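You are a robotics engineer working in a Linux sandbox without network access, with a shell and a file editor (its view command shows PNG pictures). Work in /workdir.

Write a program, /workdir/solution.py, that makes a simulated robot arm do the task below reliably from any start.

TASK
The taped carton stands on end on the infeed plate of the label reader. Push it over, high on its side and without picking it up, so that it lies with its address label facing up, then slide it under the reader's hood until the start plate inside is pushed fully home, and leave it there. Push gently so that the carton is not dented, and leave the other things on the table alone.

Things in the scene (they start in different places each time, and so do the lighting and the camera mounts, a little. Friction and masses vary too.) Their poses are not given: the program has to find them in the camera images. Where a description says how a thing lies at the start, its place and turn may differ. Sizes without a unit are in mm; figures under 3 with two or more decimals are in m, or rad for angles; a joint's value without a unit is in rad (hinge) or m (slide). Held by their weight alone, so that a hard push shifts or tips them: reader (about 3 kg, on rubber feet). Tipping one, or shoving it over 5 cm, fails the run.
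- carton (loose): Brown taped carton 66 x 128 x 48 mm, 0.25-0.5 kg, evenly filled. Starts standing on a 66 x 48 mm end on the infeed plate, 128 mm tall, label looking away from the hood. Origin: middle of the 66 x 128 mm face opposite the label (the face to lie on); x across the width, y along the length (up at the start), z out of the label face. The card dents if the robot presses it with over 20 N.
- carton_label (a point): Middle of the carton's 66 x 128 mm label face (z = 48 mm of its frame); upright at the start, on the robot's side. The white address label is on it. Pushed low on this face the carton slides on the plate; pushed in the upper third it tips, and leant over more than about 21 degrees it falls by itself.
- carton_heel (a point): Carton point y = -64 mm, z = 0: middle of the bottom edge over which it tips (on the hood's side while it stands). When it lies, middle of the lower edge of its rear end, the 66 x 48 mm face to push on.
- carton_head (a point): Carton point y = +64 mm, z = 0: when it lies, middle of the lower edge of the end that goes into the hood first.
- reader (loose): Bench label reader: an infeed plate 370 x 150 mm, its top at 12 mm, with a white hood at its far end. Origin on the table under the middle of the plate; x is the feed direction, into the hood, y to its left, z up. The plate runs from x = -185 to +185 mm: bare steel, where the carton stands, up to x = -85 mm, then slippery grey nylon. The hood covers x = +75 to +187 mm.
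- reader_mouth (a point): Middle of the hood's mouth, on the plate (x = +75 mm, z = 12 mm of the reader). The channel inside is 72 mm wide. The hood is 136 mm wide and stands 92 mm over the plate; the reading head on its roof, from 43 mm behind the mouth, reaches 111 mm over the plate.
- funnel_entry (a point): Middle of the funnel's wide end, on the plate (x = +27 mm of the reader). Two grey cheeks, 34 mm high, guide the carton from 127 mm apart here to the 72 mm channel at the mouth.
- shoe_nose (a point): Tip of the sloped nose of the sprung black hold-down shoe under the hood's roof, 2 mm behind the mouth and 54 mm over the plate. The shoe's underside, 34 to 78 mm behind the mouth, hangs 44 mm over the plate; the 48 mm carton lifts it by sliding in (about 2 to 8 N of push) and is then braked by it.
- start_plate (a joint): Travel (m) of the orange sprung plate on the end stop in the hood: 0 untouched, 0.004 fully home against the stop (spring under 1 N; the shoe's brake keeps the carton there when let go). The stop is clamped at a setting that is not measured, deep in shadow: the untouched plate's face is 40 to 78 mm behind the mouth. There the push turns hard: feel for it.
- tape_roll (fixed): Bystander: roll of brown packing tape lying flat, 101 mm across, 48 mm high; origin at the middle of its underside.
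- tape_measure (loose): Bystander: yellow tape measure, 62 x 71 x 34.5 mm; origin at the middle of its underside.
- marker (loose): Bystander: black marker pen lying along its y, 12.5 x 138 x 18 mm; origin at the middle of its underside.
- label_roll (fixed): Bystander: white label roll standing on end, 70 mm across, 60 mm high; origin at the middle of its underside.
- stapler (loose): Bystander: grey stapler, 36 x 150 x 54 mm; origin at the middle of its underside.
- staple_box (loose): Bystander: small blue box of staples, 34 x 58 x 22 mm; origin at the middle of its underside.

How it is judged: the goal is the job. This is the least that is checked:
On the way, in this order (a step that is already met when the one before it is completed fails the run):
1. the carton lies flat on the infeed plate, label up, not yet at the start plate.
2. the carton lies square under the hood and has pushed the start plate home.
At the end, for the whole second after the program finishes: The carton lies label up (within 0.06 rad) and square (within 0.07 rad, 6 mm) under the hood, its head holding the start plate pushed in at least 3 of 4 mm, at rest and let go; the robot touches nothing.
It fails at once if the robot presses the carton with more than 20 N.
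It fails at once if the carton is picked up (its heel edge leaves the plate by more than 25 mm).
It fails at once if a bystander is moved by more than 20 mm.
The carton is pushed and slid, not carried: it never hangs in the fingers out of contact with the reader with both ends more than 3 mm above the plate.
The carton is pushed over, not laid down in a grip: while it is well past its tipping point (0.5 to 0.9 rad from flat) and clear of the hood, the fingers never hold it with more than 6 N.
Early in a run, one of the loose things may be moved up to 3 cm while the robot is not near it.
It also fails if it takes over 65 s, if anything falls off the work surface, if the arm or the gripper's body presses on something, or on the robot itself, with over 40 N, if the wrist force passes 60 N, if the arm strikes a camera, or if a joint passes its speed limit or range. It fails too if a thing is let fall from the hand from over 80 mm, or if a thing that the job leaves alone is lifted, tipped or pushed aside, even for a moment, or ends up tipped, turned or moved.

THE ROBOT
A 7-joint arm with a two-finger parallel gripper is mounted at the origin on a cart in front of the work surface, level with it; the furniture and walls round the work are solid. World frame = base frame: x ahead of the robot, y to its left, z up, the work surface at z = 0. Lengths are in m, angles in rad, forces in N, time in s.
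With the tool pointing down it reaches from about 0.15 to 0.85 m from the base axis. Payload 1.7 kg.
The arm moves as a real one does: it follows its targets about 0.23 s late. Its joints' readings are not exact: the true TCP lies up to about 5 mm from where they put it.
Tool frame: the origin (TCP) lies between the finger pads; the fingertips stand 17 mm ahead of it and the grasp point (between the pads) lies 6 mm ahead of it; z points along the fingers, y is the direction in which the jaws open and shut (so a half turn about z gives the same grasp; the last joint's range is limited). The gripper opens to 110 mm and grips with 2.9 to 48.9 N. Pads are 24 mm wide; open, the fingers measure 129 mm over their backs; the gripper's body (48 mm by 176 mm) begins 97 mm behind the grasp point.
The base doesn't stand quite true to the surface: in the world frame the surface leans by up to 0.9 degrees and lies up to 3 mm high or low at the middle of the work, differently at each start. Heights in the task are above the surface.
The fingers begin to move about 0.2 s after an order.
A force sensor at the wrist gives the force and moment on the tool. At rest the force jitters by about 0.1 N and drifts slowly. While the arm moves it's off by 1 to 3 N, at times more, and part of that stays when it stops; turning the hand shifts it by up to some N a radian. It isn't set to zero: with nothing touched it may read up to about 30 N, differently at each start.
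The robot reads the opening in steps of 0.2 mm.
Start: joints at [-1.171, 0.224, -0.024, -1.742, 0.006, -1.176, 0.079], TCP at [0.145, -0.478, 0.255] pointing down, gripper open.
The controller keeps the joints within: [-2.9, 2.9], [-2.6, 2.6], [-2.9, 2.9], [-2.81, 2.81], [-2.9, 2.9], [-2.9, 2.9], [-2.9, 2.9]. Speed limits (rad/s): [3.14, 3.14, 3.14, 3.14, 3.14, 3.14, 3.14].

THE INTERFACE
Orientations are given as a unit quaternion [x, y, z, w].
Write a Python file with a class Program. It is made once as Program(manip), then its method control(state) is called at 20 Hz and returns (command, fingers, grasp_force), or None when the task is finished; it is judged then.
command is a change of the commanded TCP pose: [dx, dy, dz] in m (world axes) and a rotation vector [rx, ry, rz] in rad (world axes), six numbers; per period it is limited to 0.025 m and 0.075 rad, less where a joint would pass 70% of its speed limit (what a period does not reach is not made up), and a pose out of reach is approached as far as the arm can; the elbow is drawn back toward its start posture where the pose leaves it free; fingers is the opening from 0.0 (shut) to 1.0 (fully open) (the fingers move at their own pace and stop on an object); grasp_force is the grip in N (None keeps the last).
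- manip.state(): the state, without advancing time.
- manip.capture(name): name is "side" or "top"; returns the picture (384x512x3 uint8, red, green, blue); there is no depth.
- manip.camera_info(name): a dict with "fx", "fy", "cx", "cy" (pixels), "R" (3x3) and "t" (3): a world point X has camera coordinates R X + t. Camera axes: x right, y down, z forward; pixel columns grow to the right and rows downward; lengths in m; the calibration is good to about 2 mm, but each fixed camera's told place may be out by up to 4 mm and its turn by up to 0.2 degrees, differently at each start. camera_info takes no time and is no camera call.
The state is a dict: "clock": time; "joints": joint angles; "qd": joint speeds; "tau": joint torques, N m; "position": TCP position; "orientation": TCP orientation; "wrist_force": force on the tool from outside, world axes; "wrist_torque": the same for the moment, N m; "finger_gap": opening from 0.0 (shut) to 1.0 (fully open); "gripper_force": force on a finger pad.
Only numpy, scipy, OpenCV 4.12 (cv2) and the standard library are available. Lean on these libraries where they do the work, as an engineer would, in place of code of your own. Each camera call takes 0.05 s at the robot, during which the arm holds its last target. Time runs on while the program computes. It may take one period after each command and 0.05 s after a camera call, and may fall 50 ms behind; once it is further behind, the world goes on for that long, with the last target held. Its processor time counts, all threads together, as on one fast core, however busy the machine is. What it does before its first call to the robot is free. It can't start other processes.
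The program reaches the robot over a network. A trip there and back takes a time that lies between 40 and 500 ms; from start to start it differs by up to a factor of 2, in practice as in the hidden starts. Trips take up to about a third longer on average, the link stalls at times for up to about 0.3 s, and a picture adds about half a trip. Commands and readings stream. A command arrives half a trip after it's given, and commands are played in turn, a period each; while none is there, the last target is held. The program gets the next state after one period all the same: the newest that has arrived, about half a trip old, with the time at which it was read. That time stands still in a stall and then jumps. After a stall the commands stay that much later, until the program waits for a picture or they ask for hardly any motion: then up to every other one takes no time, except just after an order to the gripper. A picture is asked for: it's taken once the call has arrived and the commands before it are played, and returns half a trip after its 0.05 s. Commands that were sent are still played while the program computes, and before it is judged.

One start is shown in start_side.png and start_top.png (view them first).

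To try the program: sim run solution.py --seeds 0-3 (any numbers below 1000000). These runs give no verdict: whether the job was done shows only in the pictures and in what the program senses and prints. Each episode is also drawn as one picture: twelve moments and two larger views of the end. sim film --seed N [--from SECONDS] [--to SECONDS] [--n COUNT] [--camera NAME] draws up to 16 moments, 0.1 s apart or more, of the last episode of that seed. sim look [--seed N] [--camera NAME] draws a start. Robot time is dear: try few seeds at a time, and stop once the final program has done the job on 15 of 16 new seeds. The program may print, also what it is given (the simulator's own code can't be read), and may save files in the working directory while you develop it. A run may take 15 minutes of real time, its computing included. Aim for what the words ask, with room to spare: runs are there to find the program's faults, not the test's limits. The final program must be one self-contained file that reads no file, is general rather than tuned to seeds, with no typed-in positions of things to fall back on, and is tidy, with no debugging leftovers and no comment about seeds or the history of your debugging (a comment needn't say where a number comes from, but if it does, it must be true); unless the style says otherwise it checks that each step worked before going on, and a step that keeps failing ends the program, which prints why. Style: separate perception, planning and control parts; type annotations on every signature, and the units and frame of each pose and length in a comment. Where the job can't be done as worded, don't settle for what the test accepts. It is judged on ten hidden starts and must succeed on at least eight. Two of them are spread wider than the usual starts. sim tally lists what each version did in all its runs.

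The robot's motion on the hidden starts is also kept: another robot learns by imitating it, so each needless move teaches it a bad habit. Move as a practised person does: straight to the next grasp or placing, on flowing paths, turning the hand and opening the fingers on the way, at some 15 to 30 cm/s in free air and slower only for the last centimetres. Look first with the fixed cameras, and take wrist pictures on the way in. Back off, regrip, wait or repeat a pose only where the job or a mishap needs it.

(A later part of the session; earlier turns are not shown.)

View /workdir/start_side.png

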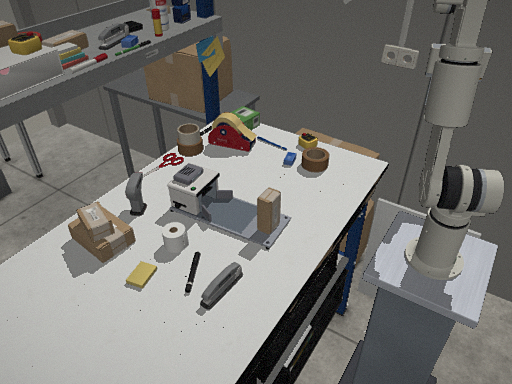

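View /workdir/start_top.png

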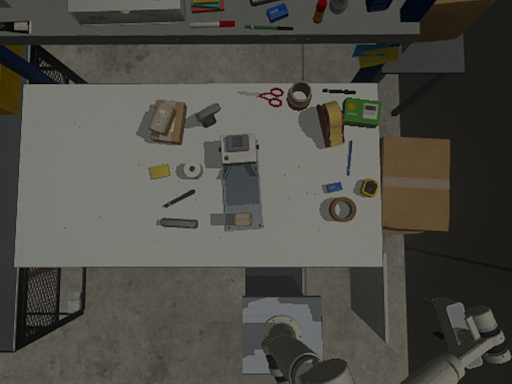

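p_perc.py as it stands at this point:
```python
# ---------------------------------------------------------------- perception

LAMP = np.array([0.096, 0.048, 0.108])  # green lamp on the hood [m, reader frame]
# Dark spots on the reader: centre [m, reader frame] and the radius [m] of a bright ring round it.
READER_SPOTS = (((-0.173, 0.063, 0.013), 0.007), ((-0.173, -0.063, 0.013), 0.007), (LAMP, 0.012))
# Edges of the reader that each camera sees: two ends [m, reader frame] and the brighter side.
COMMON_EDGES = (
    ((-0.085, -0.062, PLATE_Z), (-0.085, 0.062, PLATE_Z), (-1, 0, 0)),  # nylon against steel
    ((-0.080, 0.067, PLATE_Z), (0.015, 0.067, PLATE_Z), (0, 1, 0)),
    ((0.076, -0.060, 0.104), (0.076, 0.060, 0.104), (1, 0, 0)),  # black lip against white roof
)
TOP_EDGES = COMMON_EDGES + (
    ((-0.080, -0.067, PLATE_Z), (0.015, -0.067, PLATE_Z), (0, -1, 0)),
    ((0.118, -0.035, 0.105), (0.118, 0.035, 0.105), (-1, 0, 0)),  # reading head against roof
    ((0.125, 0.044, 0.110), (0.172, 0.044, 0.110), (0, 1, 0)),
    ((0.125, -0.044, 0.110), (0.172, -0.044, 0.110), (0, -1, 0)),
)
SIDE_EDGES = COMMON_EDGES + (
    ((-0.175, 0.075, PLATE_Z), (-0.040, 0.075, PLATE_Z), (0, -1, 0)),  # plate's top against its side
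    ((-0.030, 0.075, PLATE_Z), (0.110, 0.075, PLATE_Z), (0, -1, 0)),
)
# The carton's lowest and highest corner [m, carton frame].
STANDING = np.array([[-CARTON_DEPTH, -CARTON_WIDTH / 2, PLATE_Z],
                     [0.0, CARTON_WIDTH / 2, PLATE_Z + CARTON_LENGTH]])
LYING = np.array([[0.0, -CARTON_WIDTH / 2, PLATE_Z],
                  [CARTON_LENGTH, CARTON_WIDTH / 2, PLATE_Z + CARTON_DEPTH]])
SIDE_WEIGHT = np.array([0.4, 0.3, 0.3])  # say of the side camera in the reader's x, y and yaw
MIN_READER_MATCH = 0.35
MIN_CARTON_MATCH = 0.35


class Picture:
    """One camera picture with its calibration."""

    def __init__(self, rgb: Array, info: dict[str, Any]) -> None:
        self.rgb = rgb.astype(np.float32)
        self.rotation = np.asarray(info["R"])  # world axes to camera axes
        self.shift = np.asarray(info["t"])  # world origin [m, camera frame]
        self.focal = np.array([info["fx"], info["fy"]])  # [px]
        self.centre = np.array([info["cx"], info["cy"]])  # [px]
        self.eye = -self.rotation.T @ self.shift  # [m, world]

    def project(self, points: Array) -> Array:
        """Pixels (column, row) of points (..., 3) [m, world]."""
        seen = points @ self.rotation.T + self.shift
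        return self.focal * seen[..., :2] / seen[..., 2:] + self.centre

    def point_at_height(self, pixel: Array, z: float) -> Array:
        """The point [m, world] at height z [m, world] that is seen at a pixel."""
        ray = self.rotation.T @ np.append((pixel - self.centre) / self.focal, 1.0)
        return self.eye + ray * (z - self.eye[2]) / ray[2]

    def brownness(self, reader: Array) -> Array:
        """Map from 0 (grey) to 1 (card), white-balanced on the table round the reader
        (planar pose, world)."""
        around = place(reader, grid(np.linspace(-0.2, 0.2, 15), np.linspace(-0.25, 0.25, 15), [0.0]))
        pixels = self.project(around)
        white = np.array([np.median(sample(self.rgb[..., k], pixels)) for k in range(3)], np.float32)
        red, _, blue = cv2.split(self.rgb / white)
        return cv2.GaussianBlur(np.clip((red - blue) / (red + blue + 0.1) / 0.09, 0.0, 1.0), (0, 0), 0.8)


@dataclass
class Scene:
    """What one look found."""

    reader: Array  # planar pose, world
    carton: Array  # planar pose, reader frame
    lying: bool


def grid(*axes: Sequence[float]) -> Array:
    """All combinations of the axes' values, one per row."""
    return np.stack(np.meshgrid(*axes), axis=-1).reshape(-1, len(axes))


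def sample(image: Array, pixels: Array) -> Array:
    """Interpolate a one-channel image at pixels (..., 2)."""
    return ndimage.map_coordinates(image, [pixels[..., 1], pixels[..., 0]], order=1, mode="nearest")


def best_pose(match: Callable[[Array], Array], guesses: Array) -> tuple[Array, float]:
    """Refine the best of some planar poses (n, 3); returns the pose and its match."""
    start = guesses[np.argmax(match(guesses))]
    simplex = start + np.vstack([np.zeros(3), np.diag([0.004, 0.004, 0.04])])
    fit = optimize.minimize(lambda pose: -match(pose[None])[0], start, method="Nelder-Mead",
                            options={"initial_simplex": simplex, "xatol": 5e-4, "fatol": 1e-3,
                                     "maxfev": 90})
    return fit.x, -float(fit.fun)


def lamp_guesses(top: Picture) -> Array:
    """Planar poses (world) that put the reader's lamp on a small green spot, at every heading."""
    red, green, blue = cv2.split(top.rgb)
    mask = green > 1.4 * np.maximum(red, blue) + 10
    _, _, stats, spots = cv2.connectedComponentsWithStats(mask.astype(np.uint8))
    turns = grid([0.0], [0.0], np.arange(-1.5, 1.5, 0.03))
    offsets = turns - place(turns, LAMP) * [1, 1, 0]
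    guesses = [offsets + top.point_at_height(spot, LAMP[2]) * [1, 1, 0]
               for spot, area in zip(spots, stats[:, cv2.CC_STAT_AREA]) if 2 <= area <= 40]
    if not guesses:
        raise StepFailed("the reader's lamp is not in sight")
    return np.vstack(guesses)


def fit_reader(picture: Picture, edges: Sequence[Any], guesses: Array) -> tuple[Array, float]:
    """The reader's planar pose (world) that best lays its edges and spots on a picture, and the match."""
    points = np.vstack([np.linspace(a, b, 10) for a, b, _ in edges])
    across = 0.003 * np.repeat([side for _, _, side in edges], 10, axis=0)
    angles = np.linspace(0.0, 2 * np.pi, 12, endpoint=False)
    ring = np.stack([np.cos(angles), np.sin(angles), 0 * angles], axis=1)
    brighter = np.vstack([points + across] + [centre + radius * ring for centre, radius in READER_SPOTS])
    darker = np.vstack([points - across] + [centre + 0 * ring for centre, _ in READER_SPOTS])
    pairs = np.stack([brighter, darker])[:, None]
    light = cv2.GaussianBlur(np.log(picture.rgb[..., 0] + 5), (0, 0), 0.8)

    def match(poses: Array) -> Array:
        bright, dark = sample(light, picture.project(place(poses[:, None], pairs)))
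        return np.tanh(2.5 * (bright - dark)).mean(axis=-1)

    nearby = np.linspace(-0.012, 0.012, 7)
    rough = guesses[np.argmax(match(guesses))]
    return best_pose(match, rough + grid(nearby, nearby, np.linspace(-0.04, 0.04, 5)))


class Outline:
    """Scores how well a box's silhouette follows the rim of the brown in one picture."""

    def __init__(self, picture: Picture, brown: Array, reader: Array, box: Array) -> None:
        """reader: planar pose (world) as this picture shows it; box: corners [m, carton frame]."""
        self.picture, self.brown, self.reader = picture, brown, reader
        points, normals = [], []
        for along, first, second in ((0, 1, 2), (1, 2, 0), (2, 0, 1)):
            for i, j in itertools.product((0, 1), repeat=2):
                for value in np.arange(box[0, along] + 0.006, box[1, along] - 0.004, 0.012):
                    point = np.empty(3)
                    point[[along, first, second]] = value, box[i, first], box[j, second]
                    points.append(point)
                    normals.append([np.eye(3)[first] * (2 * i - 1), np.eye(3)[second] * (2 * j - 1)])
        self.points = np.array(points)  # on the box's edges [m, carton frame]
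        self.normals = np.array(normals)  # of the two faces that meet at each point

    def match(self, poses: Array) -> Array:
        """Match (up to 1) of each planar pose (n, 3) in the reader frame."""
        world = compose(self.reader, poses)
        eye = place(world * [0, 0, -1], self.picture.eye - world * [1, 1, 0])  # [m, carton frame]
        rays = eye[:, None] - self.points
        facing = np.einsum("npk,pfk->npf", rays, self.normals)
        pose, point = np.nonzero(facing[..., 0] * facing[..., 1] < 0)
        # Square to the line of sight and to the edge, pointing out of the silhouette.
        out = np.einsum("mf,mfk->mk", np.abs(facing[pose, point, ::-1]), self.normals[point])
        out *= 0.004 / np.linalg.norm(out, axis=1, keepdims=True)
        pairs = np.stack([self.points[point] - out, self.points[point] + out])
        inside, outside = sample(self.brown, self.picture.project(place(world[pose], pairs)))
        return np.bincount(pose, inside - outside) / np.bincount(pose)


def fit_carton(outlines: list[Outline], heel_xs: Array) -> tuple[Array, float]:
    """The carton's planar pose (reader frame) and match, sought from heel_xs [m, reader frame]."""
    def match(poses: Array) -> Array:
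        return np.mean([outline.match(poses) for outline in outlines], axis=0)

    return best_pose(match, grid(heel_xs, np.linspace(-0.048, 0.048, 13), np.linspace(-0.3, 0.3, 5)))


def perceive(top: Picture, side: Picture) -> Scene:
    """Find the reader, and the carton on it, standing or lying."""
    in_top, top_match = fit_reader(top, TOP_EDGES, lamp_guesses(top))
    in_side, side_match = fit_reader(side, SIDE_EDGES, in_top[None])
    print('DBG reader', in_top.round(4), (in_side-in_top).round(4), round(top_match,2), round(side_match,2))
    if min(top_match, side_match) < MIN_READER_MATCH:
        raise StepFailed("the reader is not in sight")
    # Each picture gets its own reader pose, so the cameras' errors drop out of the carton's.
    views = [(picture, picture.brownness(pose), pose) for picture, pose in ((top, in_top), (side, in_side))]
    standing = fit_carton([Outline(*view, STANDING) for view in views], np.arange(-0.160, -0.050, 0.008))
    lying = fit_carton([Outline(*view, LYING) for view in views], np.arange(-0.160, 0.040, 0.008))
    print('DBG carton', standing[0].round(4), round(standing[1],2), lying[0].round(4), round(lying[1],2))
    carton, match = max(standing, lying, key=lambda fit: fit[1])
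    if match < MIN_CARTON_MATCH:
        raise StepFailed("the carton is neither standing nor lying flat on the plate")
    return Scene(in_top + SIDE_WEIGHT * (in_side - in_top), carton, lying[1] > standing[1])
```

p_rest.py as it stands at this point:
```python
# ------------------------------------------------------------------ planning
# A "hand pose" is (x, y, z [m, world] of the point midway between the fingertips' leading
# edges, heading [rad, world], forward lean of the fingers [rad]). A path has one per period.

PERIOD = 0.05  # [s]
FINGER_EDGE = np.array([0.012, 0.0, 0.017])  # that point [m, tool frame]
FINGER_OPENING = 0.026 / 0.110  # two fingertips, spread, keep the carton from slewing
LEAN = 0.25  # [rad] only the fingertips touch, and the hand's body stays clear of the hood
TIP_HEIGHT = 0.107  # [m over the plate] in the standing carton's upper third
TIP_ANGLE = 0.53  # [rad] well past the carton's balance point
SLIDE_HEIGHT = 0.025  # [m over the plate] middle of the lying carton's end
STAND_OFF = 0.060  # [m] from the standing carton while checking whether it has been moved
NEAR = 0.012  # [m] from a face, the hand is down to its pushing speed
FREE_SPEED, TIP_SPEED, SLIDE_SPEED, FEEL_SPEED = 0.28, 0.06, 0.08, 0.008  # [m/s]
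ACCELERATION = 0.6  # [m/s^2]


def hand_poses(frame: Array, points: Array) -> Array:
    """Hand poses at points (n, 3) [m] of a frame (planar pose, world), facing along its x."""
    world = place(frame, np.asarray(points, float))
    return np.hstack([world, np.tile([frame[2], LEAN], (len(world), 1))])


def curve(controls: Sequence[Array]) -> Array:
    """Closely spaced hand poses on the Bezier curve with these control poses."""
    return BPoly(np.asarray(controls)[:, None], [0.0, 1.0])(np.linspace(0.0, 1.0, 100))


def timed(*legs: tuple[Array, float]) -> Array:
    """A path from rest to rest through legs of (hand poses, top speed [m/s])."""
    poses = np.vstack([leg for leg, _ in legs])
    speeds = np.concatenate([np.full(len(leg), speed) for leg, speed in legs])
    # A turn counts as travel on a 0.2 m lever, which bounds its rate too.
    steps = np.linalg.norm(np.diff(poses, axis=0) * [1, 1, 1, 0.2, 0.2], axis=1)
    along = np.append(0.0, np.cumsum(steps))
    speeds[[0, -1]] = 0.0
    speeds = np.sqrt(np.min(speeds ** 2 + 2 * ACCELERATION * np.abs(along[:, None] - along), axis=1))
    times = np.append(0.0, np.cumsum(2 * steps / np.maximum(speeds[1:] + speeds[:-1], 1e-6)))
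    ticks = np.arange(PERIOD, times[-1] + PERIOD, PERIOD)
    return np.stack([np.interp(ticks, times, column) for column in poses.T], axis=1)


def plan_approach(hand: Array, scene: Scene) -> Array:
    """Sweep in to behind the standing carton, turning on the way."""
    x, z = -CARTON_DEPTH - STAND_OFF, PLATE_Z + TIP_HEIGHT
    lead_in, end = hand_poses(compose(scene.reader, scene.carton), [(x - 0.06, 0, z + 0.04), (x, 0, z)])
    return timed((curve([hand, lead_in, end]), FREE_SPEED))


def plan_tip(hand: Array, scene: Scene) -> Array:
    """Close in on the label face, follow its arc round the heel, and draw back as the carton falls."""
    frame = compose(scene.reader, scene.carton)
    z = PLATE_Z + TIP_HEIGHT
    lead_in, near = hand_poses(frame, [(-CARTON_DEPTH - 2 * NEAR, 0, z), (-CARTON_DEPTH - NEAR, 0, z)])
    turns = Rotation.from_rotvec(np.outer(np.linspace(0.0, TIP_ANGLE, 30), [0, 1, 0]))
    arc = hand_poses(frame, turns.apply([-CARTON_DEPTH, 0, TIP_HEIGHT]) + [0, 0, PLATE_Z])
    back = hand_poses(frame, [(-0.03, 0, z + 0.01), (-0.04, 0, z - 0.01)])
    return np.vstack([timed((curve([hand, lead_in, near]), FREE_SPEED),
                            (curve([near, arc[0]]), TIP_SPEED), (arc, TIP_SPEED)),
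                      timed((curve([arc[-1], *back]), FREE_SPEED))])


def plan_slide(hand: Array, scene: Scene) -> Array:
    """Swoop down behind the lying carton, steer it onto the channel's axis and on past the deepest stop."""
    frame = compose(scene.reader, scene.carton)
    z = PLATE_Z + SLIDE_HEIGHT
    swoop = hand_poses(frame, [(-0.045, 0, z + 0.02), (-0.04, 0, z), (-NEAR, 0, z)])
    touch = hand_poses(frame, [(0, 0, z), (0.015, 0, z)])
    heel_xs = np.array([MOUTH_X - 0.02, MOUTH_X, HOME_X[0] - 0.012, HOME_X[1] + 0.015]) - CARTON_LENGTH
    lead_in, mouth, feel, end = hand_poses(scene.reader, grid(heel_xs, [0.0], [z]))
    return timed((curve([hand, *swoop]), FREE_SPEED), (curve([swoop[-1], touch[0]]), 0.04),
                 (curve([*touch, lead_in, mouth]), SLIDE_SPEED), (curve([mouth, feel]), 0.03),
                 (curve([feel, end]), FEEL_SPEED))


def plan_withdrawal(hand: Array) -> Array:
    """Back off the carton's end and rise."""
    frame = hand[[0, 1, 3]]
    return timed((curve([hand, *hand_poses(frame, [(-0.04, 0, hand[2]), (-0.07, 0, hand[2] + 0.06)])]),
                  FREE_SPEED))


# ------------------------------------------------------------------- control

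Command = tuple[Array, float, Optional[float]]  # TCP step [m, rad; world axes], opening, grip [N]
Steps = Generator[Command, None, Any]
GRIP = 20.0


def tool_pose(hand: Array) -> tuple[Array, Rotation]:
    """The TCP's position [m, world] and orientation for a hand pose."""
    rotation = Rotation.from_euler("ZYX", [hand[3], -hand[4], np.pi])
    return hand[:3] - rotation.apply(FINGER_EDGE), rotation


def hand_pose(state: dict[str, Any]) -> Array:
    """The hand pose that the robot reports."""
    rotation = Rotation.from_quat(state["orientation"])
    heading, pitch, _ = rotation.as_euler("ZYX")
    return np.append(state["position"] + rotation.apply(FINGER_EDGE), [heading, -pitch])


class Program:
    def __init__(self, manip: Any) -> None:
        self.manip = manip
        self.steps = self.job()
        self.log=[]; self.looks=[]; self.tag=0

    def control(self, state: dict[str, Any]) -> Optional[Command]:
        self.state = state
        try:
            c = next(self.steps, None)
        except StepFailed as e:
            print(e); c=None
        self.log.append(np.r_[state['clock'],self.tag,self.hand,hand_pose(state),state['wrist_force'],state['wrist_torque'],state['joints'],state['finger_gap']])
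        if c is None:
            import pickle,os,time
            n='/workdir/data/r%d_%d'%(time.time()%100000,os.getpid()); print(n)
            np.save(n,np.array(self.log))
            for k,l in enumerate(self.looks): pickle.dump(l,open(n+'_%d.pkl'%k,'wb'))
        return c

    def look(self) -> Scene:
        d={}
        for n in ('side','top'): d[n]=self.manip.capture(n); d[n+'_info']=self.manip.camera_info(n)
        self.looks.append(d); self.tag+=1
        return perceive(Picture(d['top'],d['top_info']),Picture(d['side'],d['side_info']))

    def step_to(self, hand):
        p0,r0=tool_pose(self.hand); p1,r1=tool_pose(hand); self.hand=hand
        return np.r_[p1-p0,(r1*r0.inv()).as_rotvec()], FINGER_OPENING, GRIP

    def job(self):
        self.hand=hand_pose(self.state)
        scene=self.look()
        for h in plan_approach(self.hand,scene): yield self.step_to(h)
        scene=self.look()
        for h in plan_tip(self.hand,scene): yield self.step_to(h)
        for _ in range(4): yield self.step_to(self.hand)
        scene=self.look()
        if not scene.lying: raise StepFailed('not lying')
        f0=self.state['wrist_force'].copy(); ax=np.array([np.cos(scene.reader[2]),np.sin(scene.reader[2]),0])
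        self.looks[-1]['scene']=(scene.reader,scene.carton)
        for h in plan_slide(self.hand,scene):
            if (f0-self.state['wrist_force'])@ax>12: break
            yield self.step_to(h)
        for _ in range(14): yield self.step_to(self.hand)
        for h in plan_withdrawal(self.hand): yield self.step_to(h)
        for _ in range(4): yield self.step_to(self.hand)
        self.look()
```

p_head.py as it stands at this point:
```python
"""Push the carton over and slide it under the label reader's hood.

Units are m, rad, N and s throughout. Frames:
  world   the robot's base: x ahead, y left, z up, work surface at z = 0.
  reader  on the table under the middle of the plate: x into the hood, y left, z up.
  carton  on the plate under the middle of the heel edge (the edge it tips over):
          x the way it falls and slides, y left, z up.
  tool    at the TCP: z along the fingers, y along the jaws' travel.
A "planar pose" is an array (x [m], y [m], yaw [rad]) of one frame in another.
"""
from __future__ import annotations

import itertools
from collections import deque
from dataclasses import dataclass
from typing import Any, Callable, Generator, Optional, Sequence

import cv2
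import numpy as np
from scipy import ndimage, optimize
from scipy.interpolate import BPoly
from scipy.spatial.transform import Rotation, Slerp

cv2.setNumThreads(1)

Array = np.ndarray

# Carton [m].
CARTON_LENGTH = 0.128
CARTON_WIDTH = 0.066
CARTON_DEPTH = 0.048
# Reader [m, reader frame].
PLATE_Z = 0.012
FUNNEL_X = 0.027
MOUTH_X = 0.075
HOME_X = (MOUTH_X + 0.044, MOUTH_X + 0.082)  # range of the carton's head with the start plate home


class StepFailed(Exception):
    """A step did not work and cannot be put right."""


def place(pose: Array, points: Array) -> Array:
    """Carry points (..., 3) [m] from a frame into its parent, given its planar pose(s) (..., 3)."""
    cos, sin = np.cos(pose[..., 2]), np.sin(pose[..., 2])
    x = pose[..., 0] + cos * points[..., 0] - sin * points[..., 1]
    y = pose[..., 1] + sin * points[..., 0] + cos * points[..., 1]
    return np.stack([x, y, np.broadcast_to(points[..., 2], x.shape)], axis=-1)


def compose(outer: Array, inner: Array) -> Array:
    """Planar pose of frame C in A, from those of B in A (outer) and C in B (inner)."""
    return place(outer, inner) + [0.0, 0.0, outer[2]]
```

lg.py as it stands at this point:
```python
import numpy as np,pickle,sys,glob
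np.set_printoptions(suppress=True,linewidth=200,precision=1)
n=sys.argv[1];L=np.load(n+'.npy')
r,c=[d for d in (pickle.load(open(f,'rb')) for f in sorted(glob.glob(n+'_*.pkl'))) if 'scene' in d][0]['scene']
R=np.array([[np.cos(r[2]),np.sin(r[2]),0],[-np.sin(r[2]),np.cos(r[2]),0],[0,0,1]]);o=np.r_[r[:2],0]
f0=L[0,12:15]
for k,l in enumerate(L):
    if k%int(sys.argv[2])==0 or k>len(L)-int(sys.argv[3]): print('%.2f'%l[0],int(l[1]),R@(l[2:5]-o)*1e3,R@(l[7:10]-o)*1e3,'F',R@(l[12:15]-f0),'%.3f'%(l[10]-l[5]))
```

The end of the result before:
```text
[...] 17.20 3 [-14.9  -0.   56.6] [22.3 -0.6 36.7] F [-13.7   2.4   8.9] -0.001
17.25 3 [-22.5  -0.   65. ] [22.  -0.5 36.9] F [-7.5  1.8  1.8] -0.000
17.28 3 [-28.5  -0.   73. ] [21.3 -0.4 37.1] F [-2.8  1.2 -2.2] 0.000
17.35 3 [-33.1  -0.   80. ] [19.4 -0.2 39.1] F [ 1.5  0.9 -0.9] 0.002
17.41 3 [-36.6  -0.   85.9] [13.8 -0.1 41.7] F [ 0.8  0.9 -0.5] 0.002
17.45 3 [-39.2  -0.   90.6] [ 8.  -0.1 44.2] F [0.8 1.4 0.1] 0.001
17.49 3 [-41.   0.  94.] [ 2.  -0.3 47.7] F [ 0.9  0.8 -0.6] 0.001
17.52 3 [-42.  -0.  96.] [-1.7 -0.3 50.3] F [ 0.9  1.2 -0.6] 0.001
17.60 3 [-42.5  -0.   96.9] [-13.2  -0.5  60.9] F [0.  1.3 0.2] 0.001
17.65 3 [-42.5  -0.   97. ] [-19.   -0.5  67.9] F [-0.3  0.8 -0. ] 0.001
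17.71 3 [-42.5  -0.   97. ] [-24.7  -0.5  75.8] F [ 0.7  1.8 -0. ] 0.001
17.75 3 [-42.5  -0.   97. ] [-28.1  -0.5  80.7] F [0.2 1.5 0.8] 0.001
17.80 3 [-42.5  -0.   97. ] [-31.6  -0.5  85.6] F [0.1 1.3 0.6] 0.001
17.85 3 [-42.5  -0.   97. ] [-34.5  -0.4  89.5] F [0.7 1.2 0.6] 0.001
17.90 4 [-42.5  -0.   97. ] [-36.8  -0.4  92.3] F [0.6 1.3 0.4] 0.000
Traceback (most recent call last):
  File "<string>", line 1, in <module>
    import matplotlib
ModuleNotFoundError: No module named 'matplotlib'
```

```bash
cd /workdir; python3 - <<'E'
s=open('p_perc.py').read()
s=s.replace('''        pose, point = np.nonzero(facing[..., 0] * facing[..., 1] < 0)
''','''        in_open = place(poses[:, None], self.points)[..., 0] < MOUTH_X - 0.008
        pose, point = np.nonzero((facing[..., 0] * facing[..., 1] < 0) & in_open)
''').replace("return np.bincount(pose, inside - outside) / np.bincount(pose)","count = np.bincount(pose, minlength=len(poses))\n        return np.bincount(pose, inside - outside, len(poses)) / np.maximum(count, MIN_OUTLINE_POINTS)")
s=s.replace("MIN_READER_MATCH =","MIN_OUTLINE_POINTS = 12\nMIN_READER_MATCH =",1)
open('p_perc.py','w').write(s)
E
cat > p_rest.py <<'E'
# ------------------------------------------------------------------ planning
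# A "hand pose" is (x, y, z [m, world] of the point midway between the fingertips' leading
# edges, heading [rad, world], forward lean of the fingers [rad]). A path has one per period.

PERIOD = 0.05  # [s]
TIP_LEAN = 0.25  # [rad] keeps the arm out of the top camera's view of the carton
SLIDE_LEAN = 0.03  # [rad] near upright, the wrist yields along the push and not downward
TIP_HEIGHT = 0.107  # [m over the plate] in the standing carton's upper third
TIP_ANGLE = 0.53  # [rad] well past the carton's balance point
SLIDE_HEIGHT = 0.024  # [m over the plate] middle of the lying carton's end
STAND_OFF = 0.060  # [m] from the standing carton while checking whether it has been moved
PLACE_ERROR = 0.012  # [m] cameras and joint readings together; the hand slows this far from a face
FEEL_FROM = HOME_X[0] - CARTON_LENGTH - 0.008  # [m, reader x] of the heel, short of any stop
FEEL_TO = HOME_X[1] - CARTON_LENGTH + 0.015  # [m, reader x] of the heel, past any stop
FREE_SPEED, TIP_SPEED, TOUCH_SPEED, SLIDE_SPEED, ENTRY_SPEED = 0.28, 0.07, 0.05, 0.08, 0.04  # [m/s]
ACCELERATION = 0.6  # [m/s^2]


def hand_poses(frame: Array, points: Any, lean: float) -> Array:
    """Hand poses at points (n, 3) [m] of a frame (planar pose, world), facing along its x."""
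    world = place(frame, np.asarray(points, float))
    return np.hstack([world, np.tile([frame[2], lean], (len(world), 1))])


def curve(*controls: Array) -> Array:
    """Closely spaced hand poses on the Bezier curve with these control poses."""
    return BPoly(np.asarray(controls)[:, None], [0.0, 1.0])(np.linspace(0.0, 1.0, 100))


def timed(*legs: tuple[Array, float]) -> Array:
    """A path from rest to rest through legs of (hand poses, top speed [m/s])."""
    poses = np.vstack([leg for leg, _ in legs])
    speeds = np.concatenate([np.full(len(leg), speed) for leg, speed in legs])
    # A turn counts as travel on a 0.2 m lever, which bounds its rate too.
    steps = np.linalg.norm(np.diff(poses, axis=0) * [1, 1, 1, 0.2, 0.2], axis=1)
    along = np.append(0.0, np.cumsum(steps))
    speeds[[0, -1]] = 0.0
    speeds = np.sqrt(np.min(speeds ** 2 + 2 * ACCELERATION * np.abs(along[:, None] - along), axis=1))
    times = np.append(0.0, np.cumsum(2 * steps / np.maximum(speeds[1:] + speeds[:-1], 1e-6)))
    ticks = np.arange(PERIOD, times[-1] + PERIOD, PERIOD)
    return np.stack([np.interp(ticks, times, column) for column in poses.T], axis=1)


def plan_approach(hand: Array, scene: Scene) -> Array:
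    """Sweep in to behind the standing carton, turning on the way."""
    x, z = -CARTON_DEPTH - STAND_OFF, PLATE_Z + TIP_HEIGHT
    goal = hand_poses(scene.carton_in_world(), [(x - 0.06, 0, z + 0.04), (x, 0, z)], TIP_LEAN)
    return timed((curve(hand, *goal), FREE_SPEED))


def plan_tip(hand: Array, scene: Scene) -> Array:
    """Close in on the label face, follow its arc round the heel, and draw back as the carton falls."""
    frame = scene.carton_in_world()
    x, z = -CARTON_DEPTH - PLACE_ERROR, PLATE_Z + TIP_HEIGHT
    lead_in, near = hand_poses(frame, [(x - 0.015, 0, z), (x, 0, z)], TIP_LEAN)
    turns = Rotation.from_rotvec(np.outer(np.linspace(0.0, TIP_ANGLE, 30), [0, 1, 0]))
    arc = hand_poses(frame, turns.apply([-CARTON_DEPTH, 0, TIP_HEIGHT]) + [0, 0, PLATE_Z], TIP_LEAN)
    back = hand_poses(frame, [(-0.03, 0, z + 0.01), (-0.04, 0, z - 0.01)], TIP_LEAN)
    push = timed((curve(hand, lead_in, near), FREE_SPEED), (curve(near, arc[0]), TIP_SPEED), (arc, TIP_SPEED))
    return np.vstack([push, timed((curve(arc[-1], *back), FREE_SPEED))])


def plan_slide(hand: Array, scene: Scene) -> Array:
    """Swoop down behind the lying carton and steer it along the channel's axis, up to where the
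    stop may be met."""
    z = PLATE_Z + SLIDE_HEIGHT
    *swoop, near, touch = hand_poses(
        scene.carton_in_world(),
        [(-0.045, 0, z + 0.02), (-0.04, 0, z), (-PLACE_ERROR, 0, z), (0, 0, z)], SLIDE_LEAN)
    legs = [(curve(hand, *swoop, near), FREE_SPEED)]
    run = FEEL_FROM - scene.carton[0]  # [m]
    if run > PLACE_ERROR:
        # The heel is on the axis after 60% of the run: about when the head reaches the mouth.
        ahead = hand_poses(scene.carton_in_world(), [(0.15 * run, 0, z)], SLIDE_LEAN)[0]
        lead_in, lined_up, end = hand_poses(
            scene.reader, [(FEEL_FROM - share * run, 0, z) for share in (0.55, 0.4, 0.0)], SLIDE_LEAN)
        legs += [(curve(near, touch), TOUCH_SPEED), (curve(touch, ahead, lead_in, lined_up), SLIDE_SPEED),
                 (curve(lined_up, end), ENTRY_SPEED)]
    return timed(*legs)


def plan_withdrawal(hand: Array) -> Array:
    """Back off the carton and rise clear of it."""
    away = hand_poses(hand[[0, 1, 3]], [(-0.04, 0, hand[2]), (-0.07, 0, hand[2] + 0.05)], hand[4])
    return timed((curve(hand, *away), FREE_SPEED))


# ------------------------------------------------------------------- control

Command = tuple[Array, float, float]  # TCP step [m, rad; world axes], finger opening, grip [N]
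Steps = Generator[Command, None, Any]

FINGER_EDGE = np.array([0.012, 0.0, 0.017])  # midway between the leading edges [m, tool frame]
FINGER_OPENING = 0.026 / 0.110  # two fingertips, spread, keep the carton from slewing
GRIP = 20.0  # [N] holds the empty fingers at their opening
FORCE_LIMIT = 16.0  # [N] any move ends here, short of denting the card
HOME_FORCE = 9.0  # [N] more than it takes to slide the carton under the shoe
LEAD = 0.0038  # [m] the arm gives about 3 N per mm that its target is ahead of it
FEEL_SPEED = 0.012  # [m/s]
YIELD_RATE = np.array([0.0, 3e-4, 1e-4])  # [m/s per N] along, across and up
YIELD_FROM = np.array([0.0, 2.0, 0.5])  # [N] likewise
ATTEMPTS = 3


def tool_pose(hand: Array) -> tuple[Array, Rotation]:
    """The TCP's position [m, world] and orientation (world) for a hand pose."""
    rotation = Rotation.from_euler("ZYX", [hand[3], -hand[4], np.pi])
    return hand[:3] - rotation.apply(FINGER_EDGE), rotation


class Arm:
    """Turns hand poses into commands, and minds the wrist force."""

    def __init__(self, state: dict[str, Any]) -> None:
        self.state = state
        self.target = self.hand()  # the hand pose last commanded
        self.force_zero = np.array(state["wrist_force"])  # [N, world axes]

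    def hand(self) -> Array:
        """The hand pose that the robot reports."""
        rotation = Rotation.from_quat(self.state["orientation"])
        heading, pitch, _ = rotation.as_euler("ZYX")
        return np.append(self.state["position"] + rotation.apply(FINGER_EDGE), [heading, -pitch])

    def force(self) -> Array:
        """Contact force on the fingers [N, world axes]."""
        return self.state["wrist_force"] - self.force_zero

    def tare(self) -> None:
        """Take the present reading as no contact."""
        self.force_zero = np.array(self.state["wrist_force"])

    def command(self, hand: Array) -> Command:
        """The command that moves the target to a hand pose."""
        (old_position, old_turn), (position, turn) = tool_pose(self.target), tool_pose(hand)
        self.target = hand
        return np.append(position - old_position, (turn * old_turn.inv()).as_rotvec()), FINGER_OPENING, GRIP

    def follow(self, path: Array, limit: float = FORCE_LIMIT) -> Steps:
        """Run along a path; returns False if a force over the limit [N] cut it short."""
        for hand in path:
            if np.linalg.norm(self.force()) > limit:
                print("unexpected contact: backing off")
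                return False
            yield self.command(hand)
        return True

    def withdraw(self) -> Steps:
        """Let go at once, from where the hand really is, and move clear."""
        yield from self.follow(plan_withdrawal(self.hand()), np.inf)

    def feel_for_stop(self, reader: Array) -> Steps:
        """Push along the reader's axis (planar pose, world) until the push turns hard; returns
        whether it did. The target is kept only LEAD ahead of the reported hand, which bounds the
        force however late the readings come."""
        axes = Rotation.from_euler("z", reader[2]).as_matrix()  # reader axes to world axes
        origin = reader * [1, 1, 0]  # [m, world]
        progress: deque[float] = deque(maxlen=7)  # the hand's latest places [m, reader x]
        lead, clock = LEAD, self.state["clock"]
        deadline = clock + 18.0
        while clock < deadline:
            step = np.zeros(3)  # [m, reader axes]
            if self.state["clock"] > clock:
                clock = self.state["clock"]
                force = self.force() @ axes
                progress.append((self.hand()[:3] - origin) @ axes[:, 0])
                stalled = len(progress) == progress.maxlen and progress[-1] - progress[0] < 0.0006
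                if np.linalg.norm(force) > FORCE_LIMIT or (stalled and -force[0] > HOME_FORCE):
                    return -force[0] > HOME_FORCE
                if progress[-1] > FEEL_TO:
                    break
                if stalled:
                    lead += 0.001 * PERIOD
                step = PERIOD * YIELD_RATE * (force - np.clip(force, -YIELD_FROM, YIELD_FROM))
                ahead = (self.target[:3] - origin) @ axes[:, 0] - progress[-1]
                step[0] = np.clip(lead - ahead, 0.0, FEEL_SPEED * PERIOD)
            yield self.command(self.target + np.append(axes @ step, [0.0, 0.0]))
        return False


def is_seated(scene: Scene) -> bool:
    """Whether the carton is seen lying square in the channel, as deep as a stop can be."""
    middle, head = place(scene.carton, np.array([[CARTON_LENGTH / 2, 0, 0], [CARTON_LENGTH, 0, 0]]))
    return bool(scene.lying and head[0] > HOME_X[0] - 0.005
                and abs(middle[1]) < 0.006 and abs(scene.carton[2]) < 0.07)


class Program:
    """Runs the job, one command per period."""

    def __init__(self, manip: Any) -> None:
        self.manip = manip
        self.arm = Arm(manip.state())
        self.steps = self.job()

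    def control(self, state: dict[str, Any]) -> Optional[Command]:
        self.arm.state = state
        try:
            return next(self.steps, None)
        except StepFailed as reason:
            print(f"stopped: {reason}")
            return None

    def picture(self, camera: str) -> Picture:
        return Picture(self.manip.capture(camera), self.manip.camera_info(camera))

    def look(self) -> Scene:
        """Find reader and carton, looking again if something was still moving."""
        for _ in range(ATTEMPTS - 1):
            with contextlib.suppress(StepFailed):
                return perceive(side=self.picture("side"), top=self.picture("top"))
        return perceive(side=self.picture("side"), top=self.picture("top"))

    def job(self) -> Steps:
        scene = self.look()
        if not (yield from self.arm.follow(plan_approach(self.arm.target, scene))):
            yield from self.arm.withdraw()
            raise StepFailed("the way to the carton is blocked")
        scene = yield from self.push_over(self.look())
        yield from self.slide_home(scene)
        print("done: the carton lies under the hood and was pushed against the stop")

    def push_over(self, scene: Scene) -> Steps:
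        """Tip the carton; returns the scene in which it is seen lying."""
        for _ in range(ATTEMPTS):
            self.arm.state = self.manip.state()
            self.arm.tare()
            if not (yield from self.arm.follow(plan_tip(self.arm.target, scene))):
                yield from self.arm.withdraw()
            scene = self.look()
            if scene.lying:
                return scene
        raise StepFailed("the carton does not fall over")

    def slide_home(self, scene: Scene) -> Steps:
        """Slide the lying carton in until the stop is both felt and borne out by the cameras."""
        for _ in range(ATTEMPTS):
            self.arm.state = self.manip.state()
            self.arm.tare()
            felt = False
            if (yield from self.arm.follow(plan_slide(self.arm.target, scene))):
                felt = yield from self.arm.feel_for_stop(scene.reader)
            yield from self.arm.withdraw()
            scene = self.look()
            if felt and is_seated(scene):
                return
        raise StepFailed("the carton does not go home square")
E
sed -i 's/^import itertools/import contextlib\nimport itertools/' p_head.py
python3 - <<'E'
s=open('/workdir/p_perc.py').read()
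s=s.replace('''    lying: bool

''','''    lying: bool

    def carton_in_world(self) -> Array:
        """The carton's planar pose in the world."""
        return compose(self.reader, self.carton)

''')
open('/workdir/p_perc.py','w').write(s)
E
cat > p_log.py <<'E'

_P=Program
class Program(_P):
    def __init__(s,m):
        s.log=[];s.looks=[];s.d={}
        super().__init__(m)
    def picture(s,c):
        p=super().picture(c); s.d[c]=p.rgb.astype(np.uint8); s.d[c+'_info']=s.manip.camera_info(c); return p
    def look(s):
        try:
            sc=super().look(); s.d['scene']=(sc.reader,sc.carton); return sc
        finally:
            s.looks.append(s.d); s.d={}
    def control(s,st):
        c=super().control(st); a=s.arm
        s.log.append(np.r_[st['clock'],len(s.looks),a.target,a.hand(),a.force(),st['wrist_torque'],st['joints'],st['finger_gap']])
        if c is None:
            import pickle,os,time
            n='/workdir/data/r%d_%d'%(time.time()%100000,os.getpid()); L=np.array(s.log); F=L[L[:,1]==3,12:15]
            print(n, 'peakF',np.linalg.norm(F,axis=1).max().round(1) if len(F) else 0, F[np.linalg.norm(F,axis=1).argmax()].round(1) if len(F) else 0)
            np.save(n,L)
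            for k,l in enumerate(s.looks): pickle.dump(l,open(n+'_%d.pkl'%k,'wb'))
        return c
E
sed -i "s/f0=L\[0,12:15\]/f0=0/; s/if 'scene' in d\]\[0\]/if 'scene' in d][2]/" lg.py
cat p_head.py p_perc.py p_rest.py p_log.py > dev.py; sim run dev.py --seeds 0-1
```

```text
seed 0: ran (17.64 s, 0.65 s of it while the program computed)
  peaks (forces smoothed over 0.04 s; joint_speed as a share of its limit): {'wrist_N': 15.23, 'joint_speed': 0.19}
  printed:
    DBG reader [ 0.5944  0.039  -0.2439] [-0.007   0.0075  0.0111] 0.72 0.63
    DBG carton [-0.1056  0.0086  0.1208] 0.66 [-0.1515  0.0014  0.0971] 0.25
    DBG reader [ 0.5944  0.039  -0.2441] [-0.007   0.0075  0.0114] 0.72 0.63
    DBG carton [-0.1054  0.0079  0.0824] 0.66 [-0.1517  0.0015  0.093 ] 0.24
    DBG reader [ 0.5926  0.04   -0.2509] [-0.0055  0.0066  0.0172] 0.59 0.63
    DBG carton [-0.0503  0.0082 -0.0064] 0.4 [-0.1017  0.0076  0.0308] 0.6
    DBG reader [ 0.5933  0.0389 -0.2443] [-0.0057  0.0077  0.0114] 0.6 0.6
    DBG carton [-0.1748 -0.0066  0.1554] 0.1 [ 0.0251 -0.0008 -0.002 ] 0.67
    done: the carton lies under the hood and was pushed against the stop
    /workdir/data/r13221_1240 peakF 15.5 [-13.1   2.8   7.7]
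seed 1: ran (17.07 s, 0.66 s of it while the program computed)
  peaks (forces smoothed over 0.04 s; joint_speed as a share of its limit): {'wrist_N': 13.08, 'joint_speed': 0.19}
  printed:
    DBG reader [0.6082 0.0835 0.2216] [ 0.0012 -0.0064  0.016 ] 0.7 0.62
    DBG carton [-0.1145 -0.0026 -0.0333] 0.59 [-0.1616 -0.0033 -0.0437] 0.24
    DBG reader [0.6081 0.0834 0.2218] [ 0.0013 -0.0064  0.0155] 0.7 0.62
    DBG carton [-0.1145 -0.0025 -0.0349] 0.6 [-0.1616 -0.0033 -0.044 ] 0.24
    DBG reader [0.6083 0.0834 0.2212] [ 0.0011 -0.0063  0.0164] 0.68 0.55
    DBG carton [-0.0565 -0.0029 -0.1956] 0.37 [-0.1102 -0.0022 -0.0178] 0.61
    DBG reader [0.6067 0.0859 0.2129] [ 0.0026 -0.0085  0.026 ] 0.51 0.61
    DBG carton [-0.1375  0.025  -0.1359] 0.05 [ 0.0211 -0.0005  0.0077] 0.63
    done: the carton lies under the hood and was pushed against the stop
    /workdir/data/r13221_1241 peakF 13.3 [-11.5  -1.8   6.4]
seed 0 drawn, picture: /workdir/pics/film_18_0.png
seed 1 drawn, picture: /workdir/pics/film_18_1.png
2 run
```

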